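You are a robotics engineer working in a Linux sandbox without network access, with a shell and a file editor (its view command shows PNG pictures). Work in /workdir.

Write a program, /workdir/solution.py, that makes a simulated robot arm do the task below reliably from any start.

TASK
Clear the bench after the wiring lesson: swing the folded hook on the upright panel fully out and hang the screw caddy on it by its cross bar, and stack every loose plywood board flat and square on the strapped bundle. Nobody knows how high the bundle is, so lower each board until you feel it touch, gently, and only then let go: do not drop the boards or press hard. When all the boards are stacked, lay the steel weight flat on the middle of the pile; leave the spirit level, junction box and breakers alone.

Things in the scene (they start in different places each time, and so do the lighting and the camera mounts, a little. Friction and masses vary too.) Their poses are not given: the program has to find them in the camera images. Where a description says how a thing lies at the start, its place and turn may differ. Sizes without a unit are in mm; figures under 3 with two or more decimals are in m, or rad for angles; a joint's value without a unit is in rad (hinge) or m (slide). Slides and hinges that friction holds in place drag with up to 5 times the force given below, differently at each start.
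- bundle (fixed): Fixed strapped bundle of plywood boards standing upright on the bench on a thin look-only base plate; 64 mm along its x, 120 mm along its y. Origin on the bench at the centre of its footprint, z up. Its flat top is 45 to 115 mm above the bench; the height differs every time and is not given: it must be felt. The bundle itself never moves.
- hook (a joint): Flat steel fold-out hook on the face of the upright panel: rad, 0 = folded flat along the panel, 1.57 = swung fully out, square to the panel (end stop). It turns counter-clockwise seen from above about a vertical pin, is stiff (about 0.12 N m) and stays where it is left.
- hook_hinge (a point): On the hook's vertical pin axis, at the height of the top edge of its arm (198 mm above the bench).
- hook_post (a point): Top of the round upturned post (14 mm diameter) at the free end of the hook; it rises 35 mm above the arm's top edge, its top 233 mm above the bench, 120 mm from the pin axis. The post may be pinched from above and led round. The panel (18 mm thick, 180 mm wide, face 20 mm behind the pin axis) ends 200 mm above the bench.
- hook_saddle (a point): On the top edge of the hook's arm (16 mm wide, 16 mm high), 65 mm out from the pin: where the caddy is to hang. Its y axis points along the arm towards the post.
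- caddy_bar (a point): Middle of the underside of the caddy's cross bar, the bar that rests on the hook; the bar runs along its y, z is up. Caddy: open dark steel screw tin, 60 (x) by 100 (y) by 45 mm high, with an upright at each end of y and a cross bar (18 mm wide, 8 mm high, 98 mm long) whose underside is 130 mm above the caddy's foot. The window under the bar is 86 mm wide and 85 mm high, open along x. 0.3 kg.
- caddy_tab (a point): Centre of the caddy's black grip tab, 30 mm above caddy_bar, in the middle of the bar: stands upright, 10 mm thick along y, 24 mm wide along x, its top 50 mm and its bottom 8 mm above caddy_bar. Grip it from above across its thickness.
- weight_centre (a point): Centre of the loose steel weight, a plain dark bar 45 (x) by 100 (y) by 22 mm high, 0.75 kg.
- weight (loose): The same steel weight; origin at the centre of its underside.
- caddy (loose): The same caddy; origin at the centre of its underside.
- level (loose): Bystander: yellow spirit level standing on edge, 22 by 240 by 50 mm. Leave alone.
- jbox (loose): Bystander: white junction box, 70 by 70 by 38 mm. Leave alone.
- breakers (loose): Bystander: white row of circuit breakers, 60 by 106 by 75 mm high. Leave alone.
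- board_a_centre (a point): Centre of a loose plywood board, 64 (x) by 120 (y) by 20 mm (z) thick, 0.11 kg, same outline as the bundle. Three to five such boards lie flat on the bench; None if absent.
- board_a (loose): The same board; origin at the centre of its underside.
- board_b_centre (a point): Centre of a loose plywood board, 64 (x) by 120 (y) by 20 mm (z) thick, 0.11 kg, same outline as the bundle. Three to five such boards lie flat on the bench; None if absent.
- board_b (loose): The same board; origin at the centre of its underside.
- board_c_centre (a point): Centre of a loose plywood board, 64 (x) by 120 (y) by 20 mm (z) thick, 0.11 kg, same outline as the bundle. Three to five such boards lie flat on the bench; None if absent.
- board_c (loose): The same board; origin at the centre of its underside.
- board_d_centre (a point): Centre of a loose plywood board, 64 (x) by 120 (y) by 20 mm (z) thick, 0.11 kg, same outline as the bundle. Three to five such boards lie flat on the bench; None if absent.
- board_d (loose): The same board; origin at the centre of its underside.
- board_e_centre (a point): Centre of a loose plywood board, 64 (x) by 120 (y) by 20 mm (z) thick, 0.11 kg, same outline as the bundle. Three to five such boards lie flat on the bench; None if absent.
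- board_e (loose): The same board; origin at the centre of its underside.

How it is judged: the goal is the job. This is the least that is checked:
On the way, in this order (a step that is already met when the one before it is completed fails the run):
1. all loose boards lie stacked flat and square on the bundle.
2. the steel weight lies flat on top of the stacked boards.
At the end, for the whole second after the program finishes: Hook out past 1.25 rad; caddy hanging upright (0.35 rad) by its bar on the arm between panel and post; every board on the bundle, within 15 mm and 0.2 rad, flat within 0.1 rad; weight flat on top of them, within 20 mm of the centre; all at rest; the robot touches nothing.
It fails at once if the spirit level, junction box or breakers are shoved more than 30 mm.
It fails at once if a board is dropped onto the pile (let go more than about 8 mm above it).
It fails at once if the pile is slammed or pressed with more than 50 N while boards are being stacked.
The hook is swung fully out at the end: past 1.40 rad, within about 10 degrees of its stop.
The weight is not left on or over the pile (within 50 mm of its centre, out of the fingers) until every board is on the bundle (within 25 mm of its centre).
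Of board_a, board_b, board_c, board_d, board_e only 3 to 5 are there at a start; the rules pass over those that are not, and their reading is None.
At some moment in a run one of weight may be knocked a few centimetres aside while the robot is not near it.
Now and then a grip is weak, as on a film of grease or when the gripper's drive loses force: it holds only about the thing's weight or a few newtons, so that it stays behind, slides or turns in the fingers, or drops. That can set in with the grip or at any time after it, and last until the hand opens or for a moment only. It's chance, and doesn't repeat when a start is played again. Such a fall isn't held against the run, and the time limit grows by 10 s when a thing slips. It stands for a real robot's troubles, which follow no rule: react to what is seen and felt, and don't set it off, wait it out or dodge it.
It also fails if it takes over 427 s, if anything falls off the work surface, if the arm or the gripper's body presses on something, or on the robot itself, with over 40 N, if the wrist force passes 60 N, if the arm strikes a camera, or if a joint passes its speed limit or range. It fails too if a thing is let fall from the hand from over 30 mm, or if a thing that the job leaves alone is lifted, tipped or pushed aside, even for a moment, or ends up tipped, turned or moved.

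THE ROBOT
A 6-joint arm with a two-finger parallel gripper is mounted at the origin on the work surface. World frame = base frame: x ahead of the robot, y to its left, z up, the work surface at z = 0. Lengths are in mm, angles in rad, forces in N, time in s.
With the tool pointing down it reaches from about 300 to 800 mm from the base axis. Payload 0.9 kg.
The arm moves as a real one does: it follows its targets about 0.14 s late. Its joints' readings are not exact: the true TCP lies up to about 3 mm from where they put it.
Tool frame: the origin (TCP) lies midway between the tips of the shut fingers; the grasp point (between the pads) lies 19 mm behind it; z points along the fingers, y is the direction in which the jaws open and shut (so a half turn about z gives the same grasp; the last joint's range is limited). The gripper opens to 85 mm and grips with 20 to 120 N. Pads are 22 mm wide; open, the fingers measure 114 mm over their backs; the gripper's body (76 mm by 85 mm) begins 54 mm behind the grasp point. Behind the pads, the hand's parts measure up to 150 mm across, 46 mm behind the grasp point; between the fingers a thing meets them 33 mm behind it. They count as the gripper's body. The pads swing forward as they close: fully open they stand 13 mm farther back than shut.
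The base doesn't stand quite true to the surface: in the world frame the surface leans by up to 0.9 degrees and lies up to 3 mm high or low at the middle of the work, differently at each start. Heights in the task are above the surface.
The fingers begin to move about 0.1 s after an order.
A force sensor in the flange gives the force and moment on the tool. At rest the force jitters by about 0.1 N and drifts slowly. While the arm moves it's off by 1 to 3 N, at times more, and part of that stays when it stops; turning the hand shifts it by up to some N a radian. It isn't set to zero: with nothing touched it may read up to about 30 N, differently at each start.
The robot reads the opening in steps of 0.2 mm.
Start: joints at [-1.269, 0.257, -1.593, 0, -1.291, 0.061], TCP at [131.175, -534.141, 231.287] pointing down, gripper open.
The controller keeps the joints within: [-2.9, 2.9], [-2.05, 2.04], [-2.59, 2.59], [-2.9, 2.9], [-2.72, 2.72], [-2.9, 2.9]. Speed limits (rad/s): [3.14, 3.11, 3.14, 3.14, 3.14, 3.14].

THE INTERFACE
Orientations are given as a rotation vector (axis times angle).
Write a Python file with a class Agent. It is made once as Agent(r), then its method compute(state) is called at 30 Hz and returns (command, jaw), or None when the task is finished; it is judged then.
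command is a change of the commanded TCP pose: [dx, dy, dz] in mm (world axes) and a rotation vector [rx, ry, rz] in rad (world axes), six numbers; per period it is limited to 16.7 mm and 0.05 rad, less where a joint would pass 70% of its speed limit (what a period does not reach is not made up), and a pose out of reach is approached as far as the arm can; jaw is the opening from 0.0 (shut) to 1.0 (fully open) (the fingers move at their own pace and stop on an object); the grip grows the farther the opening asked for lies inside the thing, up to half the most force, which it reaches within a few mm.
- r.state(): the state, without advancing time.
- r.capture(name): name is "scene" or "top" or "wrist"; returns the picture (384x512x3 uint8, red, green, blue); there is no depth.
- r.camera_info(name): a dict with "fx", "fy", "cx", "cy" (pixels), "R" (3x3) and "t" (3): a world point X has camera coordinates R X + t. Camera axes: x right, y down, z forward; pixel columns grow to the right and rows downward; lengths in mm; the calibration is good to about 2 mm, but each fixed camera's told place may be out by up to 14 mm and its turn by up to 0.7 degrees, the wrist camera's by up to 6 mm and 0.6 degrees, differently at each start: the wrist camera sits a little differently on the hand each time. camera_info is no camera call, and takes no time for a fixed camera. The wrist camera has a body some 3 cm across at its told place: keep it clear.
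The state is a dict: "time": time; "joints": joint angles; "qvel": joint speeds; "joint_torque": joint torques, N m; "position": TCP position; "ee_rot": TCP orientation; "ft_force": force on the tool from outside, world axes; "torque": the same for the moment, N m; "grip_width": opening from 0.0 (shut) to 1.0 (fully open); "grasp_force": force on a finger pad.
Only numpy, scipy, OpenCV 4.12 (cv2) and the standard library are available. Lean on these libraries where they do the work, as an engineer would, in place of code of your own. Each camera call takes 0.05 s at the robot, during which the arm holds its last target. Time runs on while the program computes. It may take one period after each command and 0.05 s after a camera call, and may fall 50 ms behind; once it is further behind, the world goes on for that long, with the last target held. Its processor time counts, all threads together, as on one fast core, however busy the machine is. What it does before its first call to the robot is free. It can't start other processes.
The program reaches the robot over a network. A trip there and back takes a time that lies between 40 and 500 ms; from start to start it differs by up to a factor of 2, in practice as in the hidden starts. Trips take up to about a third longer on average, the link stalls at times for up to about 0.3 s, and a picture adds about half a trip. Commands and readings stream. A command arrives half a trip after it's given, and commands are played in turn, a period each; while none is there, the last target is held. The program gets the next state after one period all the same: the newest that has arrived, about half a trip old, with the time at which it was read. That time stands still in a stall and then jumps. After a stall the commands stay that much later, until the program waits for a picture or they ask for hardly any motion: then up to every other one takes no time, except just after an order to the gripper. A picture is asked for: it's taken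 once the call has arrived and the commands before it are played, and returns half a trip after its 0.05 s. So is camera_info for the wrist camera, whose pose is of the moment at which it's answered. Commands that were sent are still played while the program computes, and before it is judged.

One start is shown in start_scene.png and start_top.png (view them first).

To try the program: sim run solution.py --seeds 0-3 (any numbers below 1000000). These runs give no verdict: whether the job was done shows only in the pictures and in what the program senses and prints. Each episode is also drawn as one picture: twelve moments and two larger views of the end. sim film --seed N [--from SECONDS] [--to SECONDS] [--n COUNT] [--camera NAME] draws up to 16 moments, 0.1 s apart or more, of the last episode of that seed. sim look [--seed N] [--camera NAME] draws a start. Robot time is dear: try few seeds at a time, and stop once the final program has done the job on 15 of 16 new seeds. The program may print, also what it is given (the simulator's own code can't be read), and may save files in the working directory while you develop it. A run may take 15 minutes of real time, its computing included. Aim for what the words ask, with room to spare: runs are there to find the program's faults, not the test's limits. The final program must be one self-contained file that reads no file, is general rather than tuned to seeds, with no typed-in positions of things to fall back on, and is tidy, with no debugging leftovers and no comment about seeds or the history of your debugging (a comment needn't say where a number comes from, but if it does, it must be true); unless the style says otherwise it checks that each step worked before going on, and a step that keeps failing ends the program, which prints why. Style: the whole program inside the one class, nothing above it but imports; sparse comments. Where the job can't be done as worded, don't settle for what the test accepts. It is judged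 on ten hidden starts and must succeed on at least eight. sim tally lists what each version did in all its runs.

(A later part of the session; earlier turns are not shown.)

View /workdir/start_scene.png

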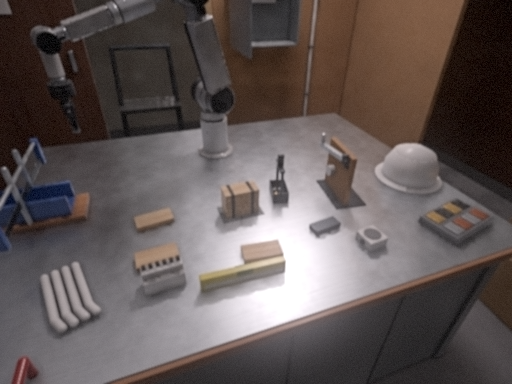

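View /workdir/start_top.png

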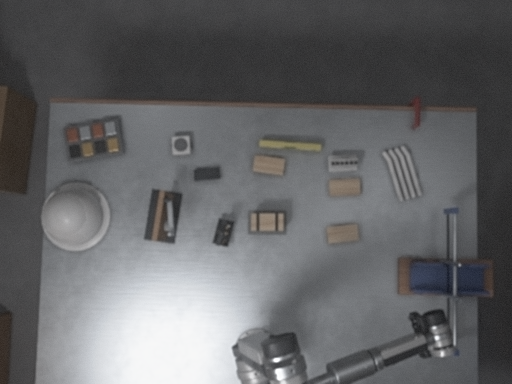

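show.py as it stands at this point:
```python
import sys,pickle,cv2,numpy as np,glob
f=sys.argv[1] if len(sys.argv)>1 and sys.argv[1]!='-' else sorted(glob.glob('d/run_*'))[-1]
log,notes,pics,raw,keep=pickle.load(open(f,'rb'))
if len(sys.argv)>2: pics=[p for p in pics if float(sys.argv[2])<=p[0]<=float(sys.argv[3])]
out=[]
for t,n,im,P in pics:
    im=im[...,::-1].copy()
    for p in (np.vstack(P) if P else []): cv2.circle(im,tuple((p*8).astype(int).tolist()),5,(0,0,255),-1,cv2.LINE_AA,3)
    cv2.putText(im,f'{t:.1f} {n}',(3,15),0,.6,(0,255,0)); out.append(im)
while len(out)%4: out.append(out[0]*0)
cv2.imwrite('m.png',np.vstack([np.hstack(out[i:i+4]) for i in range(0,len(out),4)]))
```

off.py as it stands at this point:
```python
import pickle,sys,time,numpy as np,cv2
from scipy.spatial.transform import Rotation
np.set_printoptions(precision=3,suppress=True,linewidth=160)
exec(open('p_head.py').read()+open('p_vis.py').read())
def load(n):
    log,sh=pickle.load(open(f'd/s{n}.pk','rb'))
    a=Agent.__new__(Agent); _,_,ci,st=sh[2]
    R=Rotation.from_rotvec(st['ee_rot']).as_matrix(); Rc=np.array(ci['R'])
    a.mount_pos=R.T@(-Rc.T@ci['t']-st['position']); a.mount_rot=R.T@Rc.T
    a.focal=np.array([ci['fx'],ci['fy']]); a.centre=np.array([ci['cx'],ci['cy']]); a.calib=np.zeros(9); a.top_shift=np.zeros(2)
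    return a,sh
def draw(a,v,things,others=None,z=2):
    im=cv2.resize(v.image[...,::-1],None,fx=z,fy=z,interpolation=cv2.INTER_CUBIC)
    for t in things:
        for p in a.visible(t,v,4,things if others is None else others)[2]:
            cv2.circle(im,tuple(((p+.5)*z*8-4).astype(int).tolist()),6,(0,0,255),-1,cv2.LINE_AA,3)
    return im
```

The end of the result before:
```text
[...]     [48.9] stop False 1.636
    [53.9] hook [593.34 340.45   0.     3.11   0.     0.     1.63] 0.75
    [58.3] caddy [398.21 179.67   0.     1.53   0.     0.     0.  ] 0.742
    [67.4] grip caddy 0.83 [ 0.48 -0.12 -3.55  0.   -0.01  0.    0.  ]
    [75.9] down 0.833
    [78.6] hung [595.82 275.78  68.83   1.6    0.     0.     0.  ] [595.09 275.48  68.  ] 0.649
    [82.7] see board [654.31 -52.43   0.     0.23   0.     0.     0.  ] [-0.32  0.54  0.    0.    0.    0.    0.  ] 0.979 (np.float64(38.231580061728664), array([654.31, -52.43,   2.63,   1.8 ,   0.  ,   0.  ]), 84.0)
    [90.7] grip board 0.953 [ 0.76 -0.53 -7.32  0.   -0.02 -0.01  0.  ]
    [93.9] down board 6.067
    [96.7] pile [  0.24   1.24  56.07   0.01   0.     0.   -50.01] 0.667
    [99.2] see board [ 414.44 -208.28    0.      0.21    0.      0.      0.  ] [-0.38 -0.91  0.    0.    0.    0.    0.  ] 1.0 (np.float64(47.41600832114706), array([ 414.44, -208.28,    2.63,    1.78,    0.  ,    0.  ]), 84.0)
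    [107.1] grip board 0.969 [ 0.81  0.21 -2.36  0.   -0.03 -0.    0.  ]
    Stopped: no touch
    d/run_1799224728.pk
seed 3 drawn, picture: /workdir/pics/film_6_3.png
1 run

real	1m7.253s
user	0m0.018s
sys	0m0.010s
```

```bash
cd /workdir; python3 show.py; cat > lg.py <<'E'
import sys,pickle,numpy as np,glob
np.set_printoptions(precision=2,suppress=True,linewidth=200)
f=sys.argv[1] if sys.argv[1]!='-' else sorted(glob.glob('d/run_*'))[-1]
log=pickle.load(open(f,'rb'))[0]
for r in log[(log[:,0]>=float(sys.argv[2]))&(log[:,0]<=float(sys.argv[3]))][::int(sys.argv[4])]: print(' '.join(f'{x:7.2f}' for x in np.r_[r[:10],r[12]]))
E
python3 lg.py - 38 50 8; echo;  python3 lg.py - 84 96 5; echo; python3 lg.py - 73 77 5
```

View /workdir/m.png

View /workdir/pics/film_6_3.png

```text
  38.02  492.97  269.82  207.95    0.99    4.74    5.22   17.05    2.44   17.00  209.02
  38.29  504.21  255.01  207.98   -2.27    3.58    2.90   17.05    2.53   17.00  209.04
  38.55  517.69  242.92  208.10   -2.15    1.75    2.73   17.05    2.54   17.00  209.08
  38.81  532.35  233.29  208.24   -3.88    1.59    3.07   17.05    2.54   17.00  209.14
  39.08  547.97  226.03  208.42   -3.56    0.49    4.88   17.05    2.54   17.00  209.19
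  39.35  561.76  221.74  208.58   -3.82    0.27    4.55   17.05    2.52   17.00  209.24
  39.62  572.90  219.55  208.73   -3.37    0.10    5.17   17.05    2.50   17.00  209.25
  39.88  580.28  218.70  208.83   -4.96   -0.72    5.84   17.05    2.47   17.00  209.25
  40.16  583.63  218.42  208.86   -4.07   -1.98    2.04   17.05    2.45   17.00  209.25
  40.42  584.31  218.39  208.99   -4.00   -2.88   -0.99   17.05    2.46   17.00  209.25
  40.67  584.43  218.38  209.01   -3.89   -3.45   -1.35   17.05    2.46   17.00  209.25
  40.96  584.47  218.40  209.04   -3.94   -3.37   -1.78   17.05    2.46   17.00  209.26
  41.22  584.95  218.36  209.02   -3.94   -3.27   -1.30   17.05    2.47   17.00  209.26
  41.49  585.34  218.34  209.03   -3.70   -3.17   -1.50   17.05    2.46   17.00  209.26
  41.75  585.74  218.33  209.04   -3.93   -3.15   -1.02   17.05    2.46   17.00  209.26
  41.99  586.11  218.31  209.04   -4.20   -3.19   -0.30   17.05    2.46   17.00  209.27
  42.26  586.50  218.30  209.05   -4.22   -3.85   -1.35   17.05    2.45   17.00  209.27
  42.55  586.94  218.29  209.06   -3.53   -2.77   -1.06   17.05    2.46   17.00  209.27
  42.82  587.35  218.28  209.07   -3.46   -2.56   -1.34   17.05    2.46   17.00  209.27
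  43.09  587.77  218.27  209.08   -3.74   -2.63   -1.79   17.05    2.45   17.00  209.28
  43.34  588.18  218.26  209.09   -4.28   -3.01   -0.79   17.05    2.45   17.00  209.28
  43.62  588.58  218.26  209.09   -3.92   -3.04   -1.15   17.05    2.45   17.00  209.28
  43.88  588.99  218.25  209.10   -4.48   -2.55   -1.59   17.05    2.45   17.00  209.28
  44.15  589.42  218.25  209.11   -4.22   -2.56   -1.34   17.05    2.45   17.00  209.29
  44.41  589.79  218.25  209.12   -4.18   -2.71   -1.39   17.05    2.45   17.00  209.29
  44.68  590.21  218.25  209.13   -4.06   -2.86   -1.82   17.05    2.45   17.00  209.29
  44.92  590.56  218.25  209.14   -4.23   -2.85   -1.73   17.05    2.45   17.00  209.29
  45.23  591.03  218.25  209.15   -4.06   -3.34   -2.27   17.05    2.45   17.00  209.30
  45.48  591.43  218.26  209.16   -3.92   -2.62   -1.98   17.05    2.45   17.00  209.30
  45.74  591.82  218.26  209.17   -4.22   -2.32   -2.25   17.05    2.45   17.00  209.30
  46.02  592.25  218.27  209.18   -3.78   -3.04   -2.37   17.05    2.45   17.00  209.31
  46.28  592.65  218.28  209.19   -3.80   -3.34   -2.29   17.05    2.45   17.00  209.31
  46.56  593.07  218.29  209.20   -3.66   -3.30   -2.57   17.05    2.45   17.00  209.31
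  46.83  593.48  218.30  209.21   -3.16   -3.72   -2.28   17.05    2.45   17.00  209.31
  47.09  593.89  218.31  209.23   -3.20   -3.03   -2.40   17.05    2.45   17.00  209.32
  47.34  594.27  218.32  209.23   -3.63   -3.90   -2.93   17.05    2.44   17.00  209.32
  47.59  594.65  218.34  209.25   -3.66   -3.82   -2.63   17.05    2.44   17.00  209.32
  47.88  595.10  218.36  209.26   -3.42   -3.34   -2.87   17.05    2.44   17.00  209.32
  48.16  595.51  218.38  209.26   -3.92   -3.60   -2.85   17.05    2.44   17.00  209.33
  48.42  595.92  218.40  209.28   -3.00   -2.76   -2.67   17.05    2.44   17.00  209.33
  48.67  596.29  218.42  209.29   -3.91   -2.77   -2.58   17.05    2.44   17.00  209.33
  48.96  596.63  218.44  209.31   -3.66   -3.00   -2.69   17.05    2.44   40.00  209.33
  49.22  596.64  218.44  209.30   -3.79   -2.76   -3.04   17.05    2.43   40.00  209.33
  49.49  597.71  218.87  210.49    1.68   -2.16    0.61   32.72    0.00   40.00  209.33
  49.75  597.76  218.89  210.55    1.66   -2.25    0.06   39.95    0.00   40.00  209.73

  84.12  672.42  -83.42  111.90    1.96   -1.99    0.72   84.03    0.00   84.00   49.29
  84.29  666.01  -73.46   93.87    2.22   -2.73   -0.34   84.03    0.00   84.00   38.91
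  84.46  665.20  -69.85   85.16    3.01   -1.88    2.36   84.03    0.00   84.00   38.35
  84.62  656.46  -57.88   60.73    1.59   -2.20   -0.53   84.03    0.00   84.00   38.35
  84.80  654.37  -53.24   50.58    2.03   -2.53    1.73   84.03    0.00   84.00   38.35
  84.95  654.37  -53.24   42.18    2.04   -2.31    0.27   84.03    0.00   84.00   38.35
  85.10  653.89  -53.12   38.69    1.37   -2.94    1.05   84.03    0.00   84.00   38.35
  85.28  654.08  -53.12   38.70    0.91   -2.56    0.63   84.03    0.00   84.00   34.48
  85.47  654.08  -53.12   38.70    0.74   -2.68    0.50   84.03    0.00   84.00   25.15
  85.62  654.16  -53.12   38.70    0.67   -2.77    0.85   84.03    0.00   84.00   13.77
  85.79  654.60  -53.15   35.49    1.34   -1.73    0.25   84.03    0.00   84.00    3.76
  85.94  654.34  -53.05   27.59    1.41   -2.33    1.23   84.03    0.00   84.00   -1.47
  86.12  654.14  -53.09   15.05    1.34   -2.31    0.02   84.03    0.00   84.00   -1.65
  86.30  654.09  -53.02    4.50    2.10   -2.64   -0.10   84.03    0.00   84.00   -1.65
  86.42  654.09  -52.80    0.19    1.42   -1.69    0.66   84.03    0.00   84.00   -1.65
  86.62  654.35  -52.66   -1.04    1.30   -2.42    0.16   84.03    0.00   58.00   -1.65
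  86.79  654.39  -52.67   -1.04    1.19   -2.45    0.42   84.03    0.00   58.00   -1.65
  86.96  654.39  -52.66   -1.04    1.32   -2.59    0.33   84.03    0.00   58.00   -1.65
  87.12  654.39  -52.66   -1.04    1.26   -2.59    0.27   80.58    0.00   58.00   -1.65
  87.30  654.83  -52.66   -0.56    0.02   -2.49   25.48   62.16   70.25   58.00   -1.65
  87.46  654.83  -52.66   -0.55    0.32   -2.70   23.58   62.16   69.98   58.00   -1.65
  87.62  654.83  -52.66   -0.55    0.30   -2.69   23.91   62.16   69.98   58.00   -0.40
  87.78  654.83  -52.66   -0.55    0.12   -2.72   23.68   62.16   69.98   58.00    7.76
  87.94  654.83  -52.66   -0.55    0.21   -2.70   23.57   62.16   69.99   58.00   11.73
  88.11  654.82  -52.66   -0.50    2.96   -3.19   12.42   62.16   68.79   58.00   24.35
  88.29  652.76  -52.55    3.43    2.27   -3.15   -1.07   62.16   67.10   58.00   43.10
  88.35  652.83  -52.54    6.13    1.66   -1.84   -1.15   62.16   67.10   58.00   59.23
  88.62  652.63  -52.48   22.52    1.63   -2.61   -0.78   62.16   67.10   58.00   64.36
  88.79  653.41  -52.48   31.13    1.73   -3.63   -2.63   62.16   67.10   58.00   64.36
  88.97  653.91  -52.44   49.10    2.25   -2.28   -1.20   62.16   67.10   58.00   64.37
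  89.12  654.52  -52.43   62.12    1.49   -2.08   -1.26   62.16   67.10   58.00   64.37
  89.28  653.30  -52.38   66.23    2.23   -2.64   -1.00   63.54   10.71   58.00   64.38
  89.47  634.63  -51.15   64.98    2.25   -1.96   -1.39   61.64   69.47   58.00   64.39
  89.63  607.85  -46.64   65.43    2.66   -3.22   -1.05   61.64   69.49   58.00   64.39
  89.78  577.87  -41.36   65.75    1.68   -2.02   -0.91   61.64   69.52   58.00   64.39
  89.95  542.46  -35.14   66.03    1.46   -2.70   -0.95   61.64   69.53   58.00   64.40
  90.12  507.91  -29.07   66.27    1.43   -2.40   -0.46   61.64   69.54   58.00   64.40
  90.30  481.49  -24.41   66.48    0.34   -1.77   -0.33   61.64   69.54   58.00   64.40
  90.46  469.24  -21.96   66.26    1.91   -1.79   -0.40   61.64   69.54   58.00   64.40
  90.61  467.09  -21.24   65.40    2.41   -2.33   -0.06   61.64   69.54   58.00   64.40
  91.35  466.34  -20.83   64.75    1.86   -2.55   -0.82   61.64   69.54   58.00   61.80
  91.52  466.39  -20.83   64.89    1.79   -2.67   -1.03   61.64   69.54   58.00   55.96
  91.69  466.47  -20.83   65.02    2.05   -2.80   -0.69   61.64   69.54   58.00   54.40
  91.85  467.43  -20.82   64.44    1.63   -2.15   -0.88   61.64   69.54   58.00   54.40
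  92.02  467.19  -20.85   58.78    2.00   -2.33   -0.94   61.64   69.54   58.00   54.40
  92.18  466.50  -20.88   55.39    1.39   -2.72   -0.56   61.64   69.54   58.00   54.40
  92.35  466.56  -20.78   55.20    1.59   -1.94   -0.67   61.64   69.54   58.00   54.40
  92.52  466.52  -20.68   55.06    2.01   -1.83   -0.73   61.64   69.54   58.00   54.30
  92.66  466.49  -20.68   54.99    1.97   -1.84   -0.58   61.64   69.55   58.00   54.10
  92.86  466.48  -20.68   54.96    1.82   -1.90   -0.48   61.64   69.56   58.00   53.90
  93.01  466.49  -20.68   54.87    1.60   -2.16   -0.28   61.64   69.60   58.00   53.80
  93.19  466.53  -20.68   54.73    1.65   -2.64    0.38   61.64   69.67   58.00   53.60
  93.35  466.59  -20.69   54.61    1.21   -2.89    0.83   61.64   69.73   58.00   53.40
  93.53  466.62  -20.69   54.50    0.31   -3.34    2.31   61.64   69.91   58.00   53.46
  93.69  466.63  -20.69   54.47   -0.61   -3.19    4.84   61.64   70.18   58.00   53.46
  93.84  466.63  -20.70   54.44   -1.20   -3.46    6.92   61.64   70.43   58.00   53.46
  94.03  466.64  -20.69   54.44   -1.35   -3.37    7.54   61.64   70.49   84.00   53.46
  94.18  466.64  -20.70   54.44   -1.59   -3.20    7.57   61.64   70.49   84.00   53.46
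  94.32  466.64  -20.70   54.44   -1.37   -3.52    7.41   61.64   70.49   84.00   53.46
  94.50  466.74  -20.69   53.99    1.61   -1.94    0.13   73.18    0.00   84.00   53.46
  94.67  466.61  -20.69   53.81    1.92   -2.12    0.27   84.03    0.00   84.00   53.46
  94.86  466.61  -20.69   53.81    1.76   -2.15    0.49   84.03    0.00   84.00   56.81
  95.03  466.61  -20.69   53.81    1.78   -2.07    0.44   84.03    0.00   84.00   72.59
  95.18  466.61  -20.69   53.81    1.79   -1.82    0.38   84.03    0.00   84.00   91.65
  95.35  465.53  -20.70   54.22    2.50   -1.81   -1.02   84.03    0.00   84.00  103.06
  95.52  463.47  -20.66   67.62    0.55   -2.79   -0.08   84.03    0.00   85.00  109.41
  95.69  465.91  -20.52   89.33    1.55   -1.74    0.04   84.03    0.00   85.00  127.44
  95.85  466.48  -20.45  101.84    1.73   -1.85    0.43   84.03    0.00   85.00  146.60
  95.98  466.84  -22.86  106.30    0.71   -2.36    0.24   85.06    0.00   85.00  155.52

  73.00  593.78  273.36  216.03    0.88   -2.39   -1.73    9.13   60.09    4.00  214.84
  73.14  593.79  273.37  215.93    1.25   -2.55   -1.82    9.13   60.09    4.00  214.64
  73.33  593.76  273.35  215.41    0.99   -3.03   -2.20    9.13   60.09    4.00  214.54
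  73.50  593.70  273.48  215.29    1.01   -3.03   -2.27    9.13   60.09    4.00  214.34
  73.66  593.71  273.48  215.20    0.89   -3.23   -2.05    9.13   60.09    4.00  214.14
  73.83  593.71  273.49  215.09    0.94   -2.86   -2.26    9.13   60.09    4.00  214.04
  73.98  593.72  273.49  215.01    1.22   -2.66   -2.31    9.13   60.09    4.00  213.84
  74.13  593.73  273.50  214.91    1.02   -2.45   -2.29    9.13   60.09    4.00  213.64
  74.33  593.70  273.48  214.45    1.48   -3.10   -2.30    9.13   60.09    4.00  213.54
  74.49  593.71  273.48  214.30    1.58   -2.98   -2.05    9.13   60.09    4.00  213.34
  74.65  593.71  273.49  214.20    1.63   -2.93   -1.78    9.13   60.09    4.00  213.14
  74.83  593.72  273.49  214.09    1.49   -2.95   -1.50    9.13   60.09    4.00  213.04
  74.99  593.73  273.49  213.99    1.44   -3.01   -1.92    9.13   60.09    4.00  212.84
  75.17  593.74  273.50  213.92    1.43   -3.05   -1.65    9.13   60.10    4.00  212.64
  75.31  593.78  273.52  213.90    1.36   -3.07   -0.96    9.13   60.12    4.00  212.54
  75.49  593.82  273.53  213.85    0.54   -3.44    3.10    9.13   60.60    4.00  212.58
  75.67  593.91  273.58  213.85    0.65   -3.34    2.68    9.13   60.70    4.00  212.58
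  75.83  594.00  273.62  213.81    0.27   -3.34    5.19    9.13   60.98    4.00  212.58
  75.98  593.99  273.62  213.80    0.24   -3.51    6.09    9.13   61.15   30.00  212.58
  76.17  593.99  273.62  213.80    0.29   -3.31    6.17    9.13   61.18   30.00  212.58
  76.33  593.99  273.62  213.79    0.23   -3.24    6.16    9.13   61.18   30.00  212.58
  76.46  593.65  273.45  212.41    1.61   -1.91    0.74   23.59    0.00   30.00  212.58
  76.66  593.55  273.40  212.01    1.31   -1.89    1.24   29.96    0.00   30.00  212.98
  76.82  593.55  273.40  212.01    1.37   -2.27    1.27   29.96    0.00   30.00  224.39
  76.99  593.56  273.40  212.01    1.40   -1.98    1.33   29.96    0.00   30.00  243.45
```

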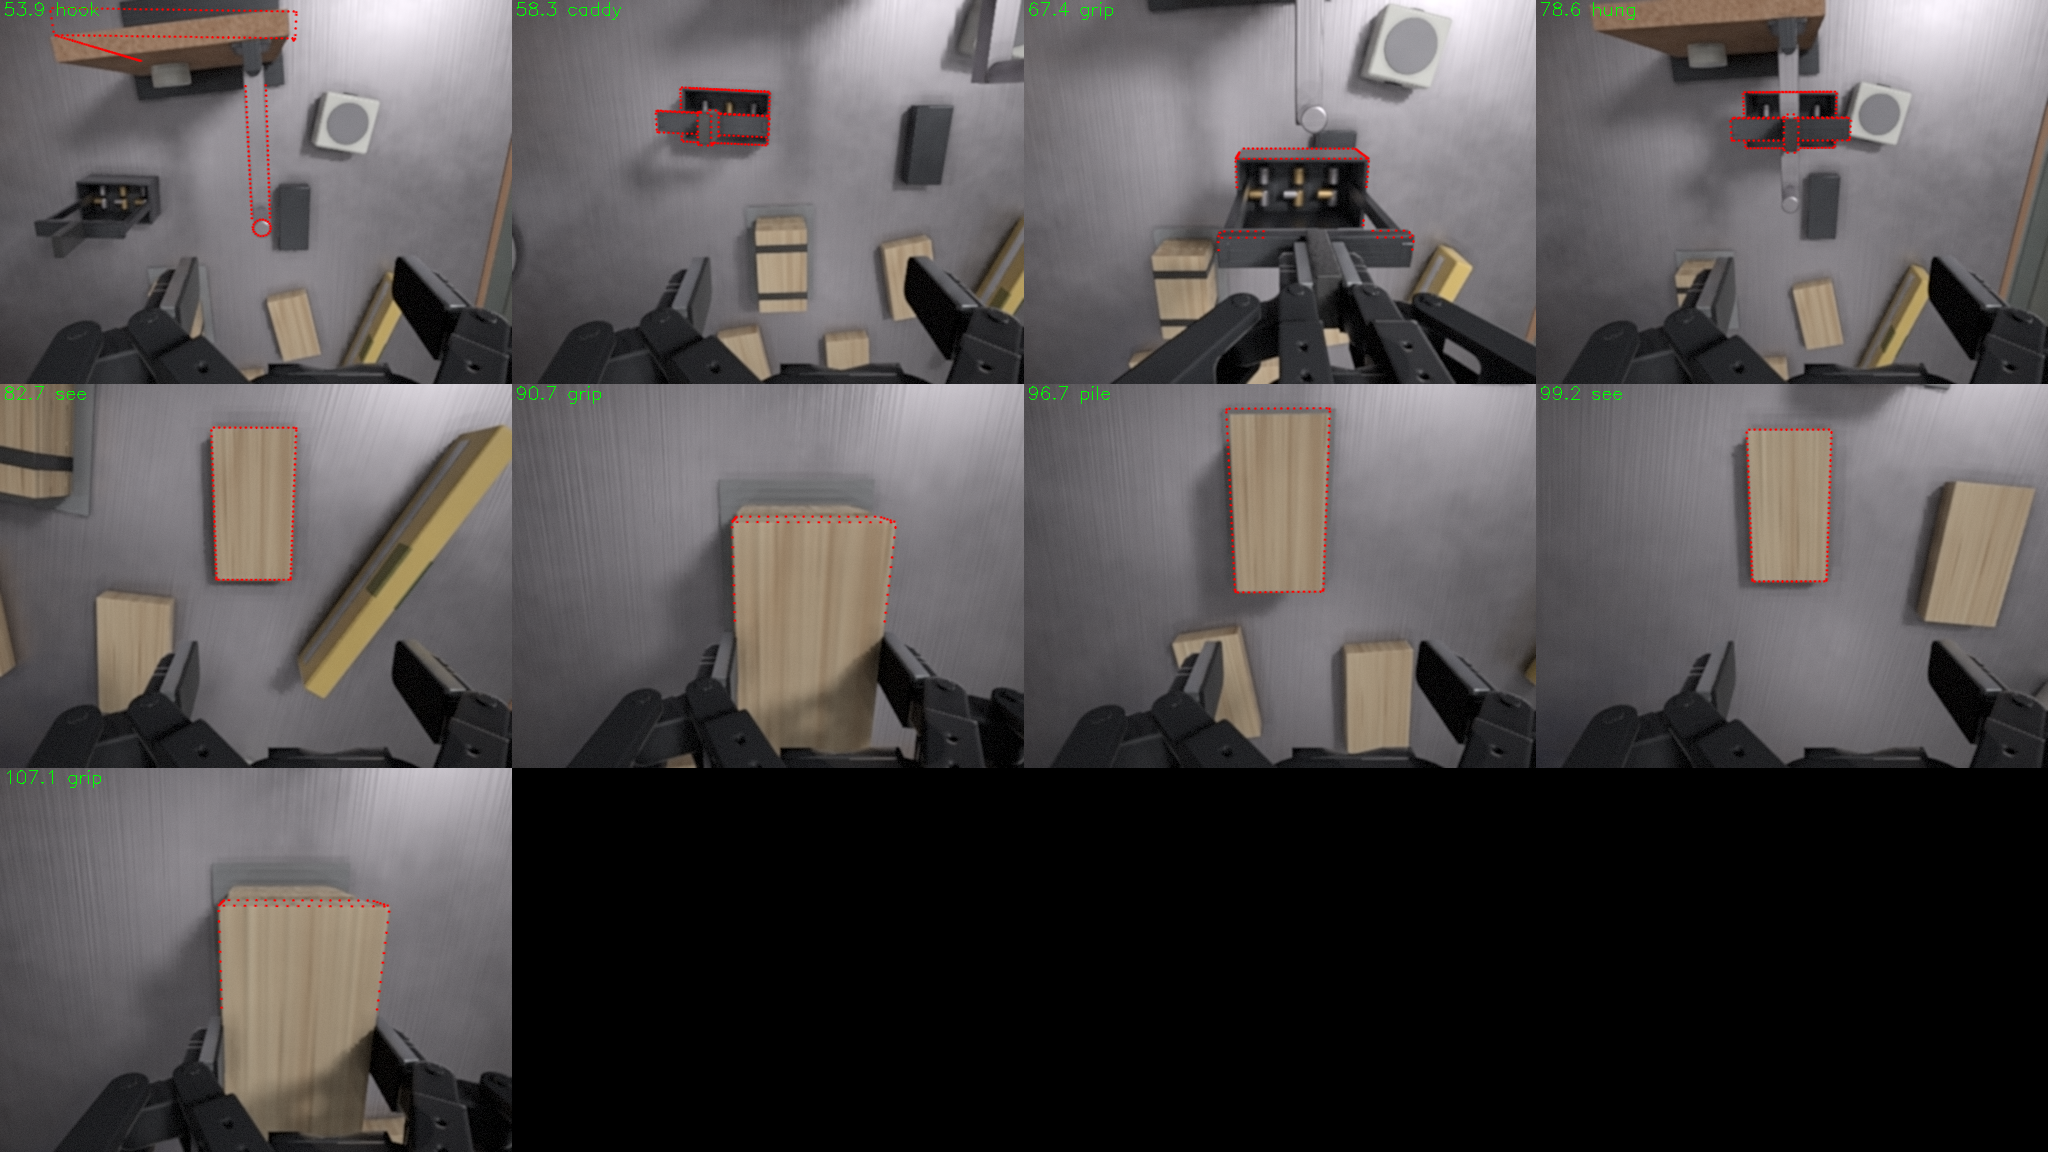

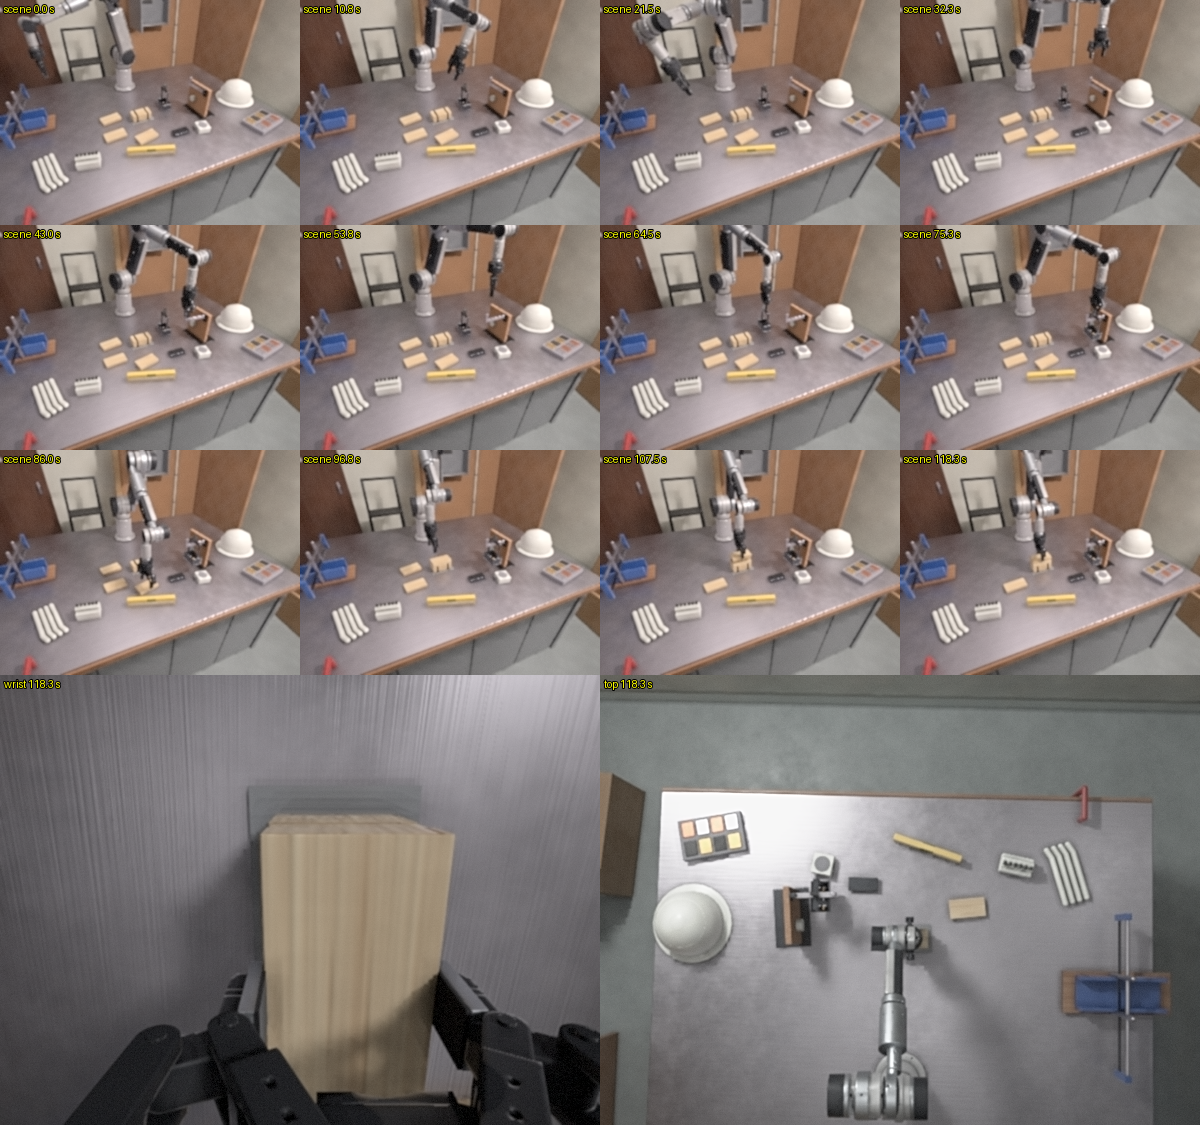

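```bash
cd /workdir; python3 lg.py - 101.5 104.5 3; cat >> off.py <<'E'
import glob
def loadrun(f=None):
    f=f or sorted(glob.glob('d/run_*'))[-1]
    log,notes,pics,raw,keep=pickle.load(open(f,'rb'))
    a=Agent.__new__(Agent); a.__dict__.update(keep)
    return a,[a.make_view(im,st) for im,st,c in raw],[st['time'] for im,st,c in raw]
E
python3 -c "
from off import *
a,V,T=loadrun(); print(T)
p=[t for t in a.things if t.kind=='panel'][0]; o=[]
for i in (7,8,9,10):
  p.q[6]=.15 if i<9 else 1.63
  o.append(draw(a,V[i],[p]))
cv2.imwrite('m.png',np.vstack([np.hstack(o[:2]),np.hstack(o[2:])]))
"
```

View /workdir/m.png

```text
 101.50  414.46 -209.26   36.29    1.87   -2.02    0.81   84.03    0.00   84.00   33.00
 101.63  414.37 -209.06   36.19    1.57   -2.05    0.45   84.03    0.00   84.00   28.41
 101.72  414.33 -208.99   36.16    1.83   -2.13    0.55   84.03    0.00   84.00   22.35
 101.83  414.30 -208.95   36.13    1.84   -2.37    0.74   84.03    0.00   84.00   15.55
 101.94  414.50 -209.02   35.95    2.04   -1.98    1.22   84.03    0.00   84.00    8.75
 102.03  414.72 -209.10   34.41    2.02   -2.20   -0.82   84.03    0.00   84.00    2.68
 102.13  414.61 -209.04   29.71    1.85   -2.82    0.00   84.03    0.00   84.00   -1.90
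 102.23  414.41 -208.94   23.63    2.71   -2.24    1.23   84.03    0.00   84.00   -4.28
 102.33  414.28 -208.76   17.69    1.23   -2.45    0.75   84.03    0.00   84.00   -4.45
 102.44  414.32 -208.68   10.02    1.72   -2.04    1.36   84.03    0.00   84.00   -4.45
 102.50  414.29 -208.63    6.35    2.32   -2.47    1.64   84.03    0.00   84.00   -4.45
 102.64  414.22 -208.53   -0.79    0.80   -3.09    0.46   84.03    0.00   84.00   -4.45
 102.74  414.21 -208.49   -3.32    2.21   -2.27    0.92   84.03    0.00   84.00   -4.45
 102.83  414.39 -208.56   -3.82    2.15   -2.32    1.00   84.03    0.00   84.00   -4.45
 102.94  414.53 -208.62   -3.82    2.30   -2.63    0.78   84.03    0.00   58.00   -4.45
 103.01  414.55 -208.62   -3.83    2.26   -2.56    0.96   84.03    0.00   58.00   -4.45
 103.11  414.56 -208.63   -3.82    2.21   -2.38    0.77   84.03    0.00   58.00   -4.45
 103.21  414.56 -208.63   -3.82    2.33   -2.37    0.83   84.03    0.00   58.00   -4.45
 103.31  414.56 -208.63   -3.82    2.03   -2.37    0.58   84.03    0.00   58.00   -4.45
 103.43  414.56 -208.63   -3.83    2.19   -2.22    0.58   74.04    0.00   58.00   -4.45
 103.53  414.92 -208.78   -3.42    0.65   -0.67   43.77   62.33   66.24   58.00   -4.45
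 103.62  414.94 -208.78   -3.40   -2.02   -0.53   34.32   62.33   64.66   58.00   -4.45
 103.74  414.94 -208.78   -3.40   -2.02   -0.42   34.28   62.33   64.66   58.00   -4.45
 103.81  414.94 -208.78   -3.40   -2.15   -0.42   34.43   62.33   64.66   58.00   -4.45
 103.92  414.94 -208.78   -3.40   -2.03   -0.47   34.30   62.33   64.66   58.00   -1.86
 104.03  414.95 -208.78   -3.40   -1.91   -0.35   34.20   62.33   64.66   58.00    3.32
 104.14  414.94 -208.78   -3.40   -2.08   -0.20   34.32   62.33   64.66   58.00    7.21
 104.22  414.95 -208.78   -3.40   -1.94   -0.55   34.40   62.33   64.66   58.00    9.00
 104.32  414.94 -208.78   -3.40   -1.83   -0.40   34.67   62.33   64.66   58.00   15.87
 104.42  414.80 -208.69   -3.14    2.18   -1.59   -1.11   62.16   65.46   58.00   26.90
[8.3333, 10.3917, 13.5583, 15.8, 18.3167, 21.625, 24.625, 29.0417, 32.2333, 52.3083, 54.475, 56.975, 58.8833, 67.9667, 79.2083, 83.1667, 91.2583, 97.2667, 99.7667, 107.6583]
```

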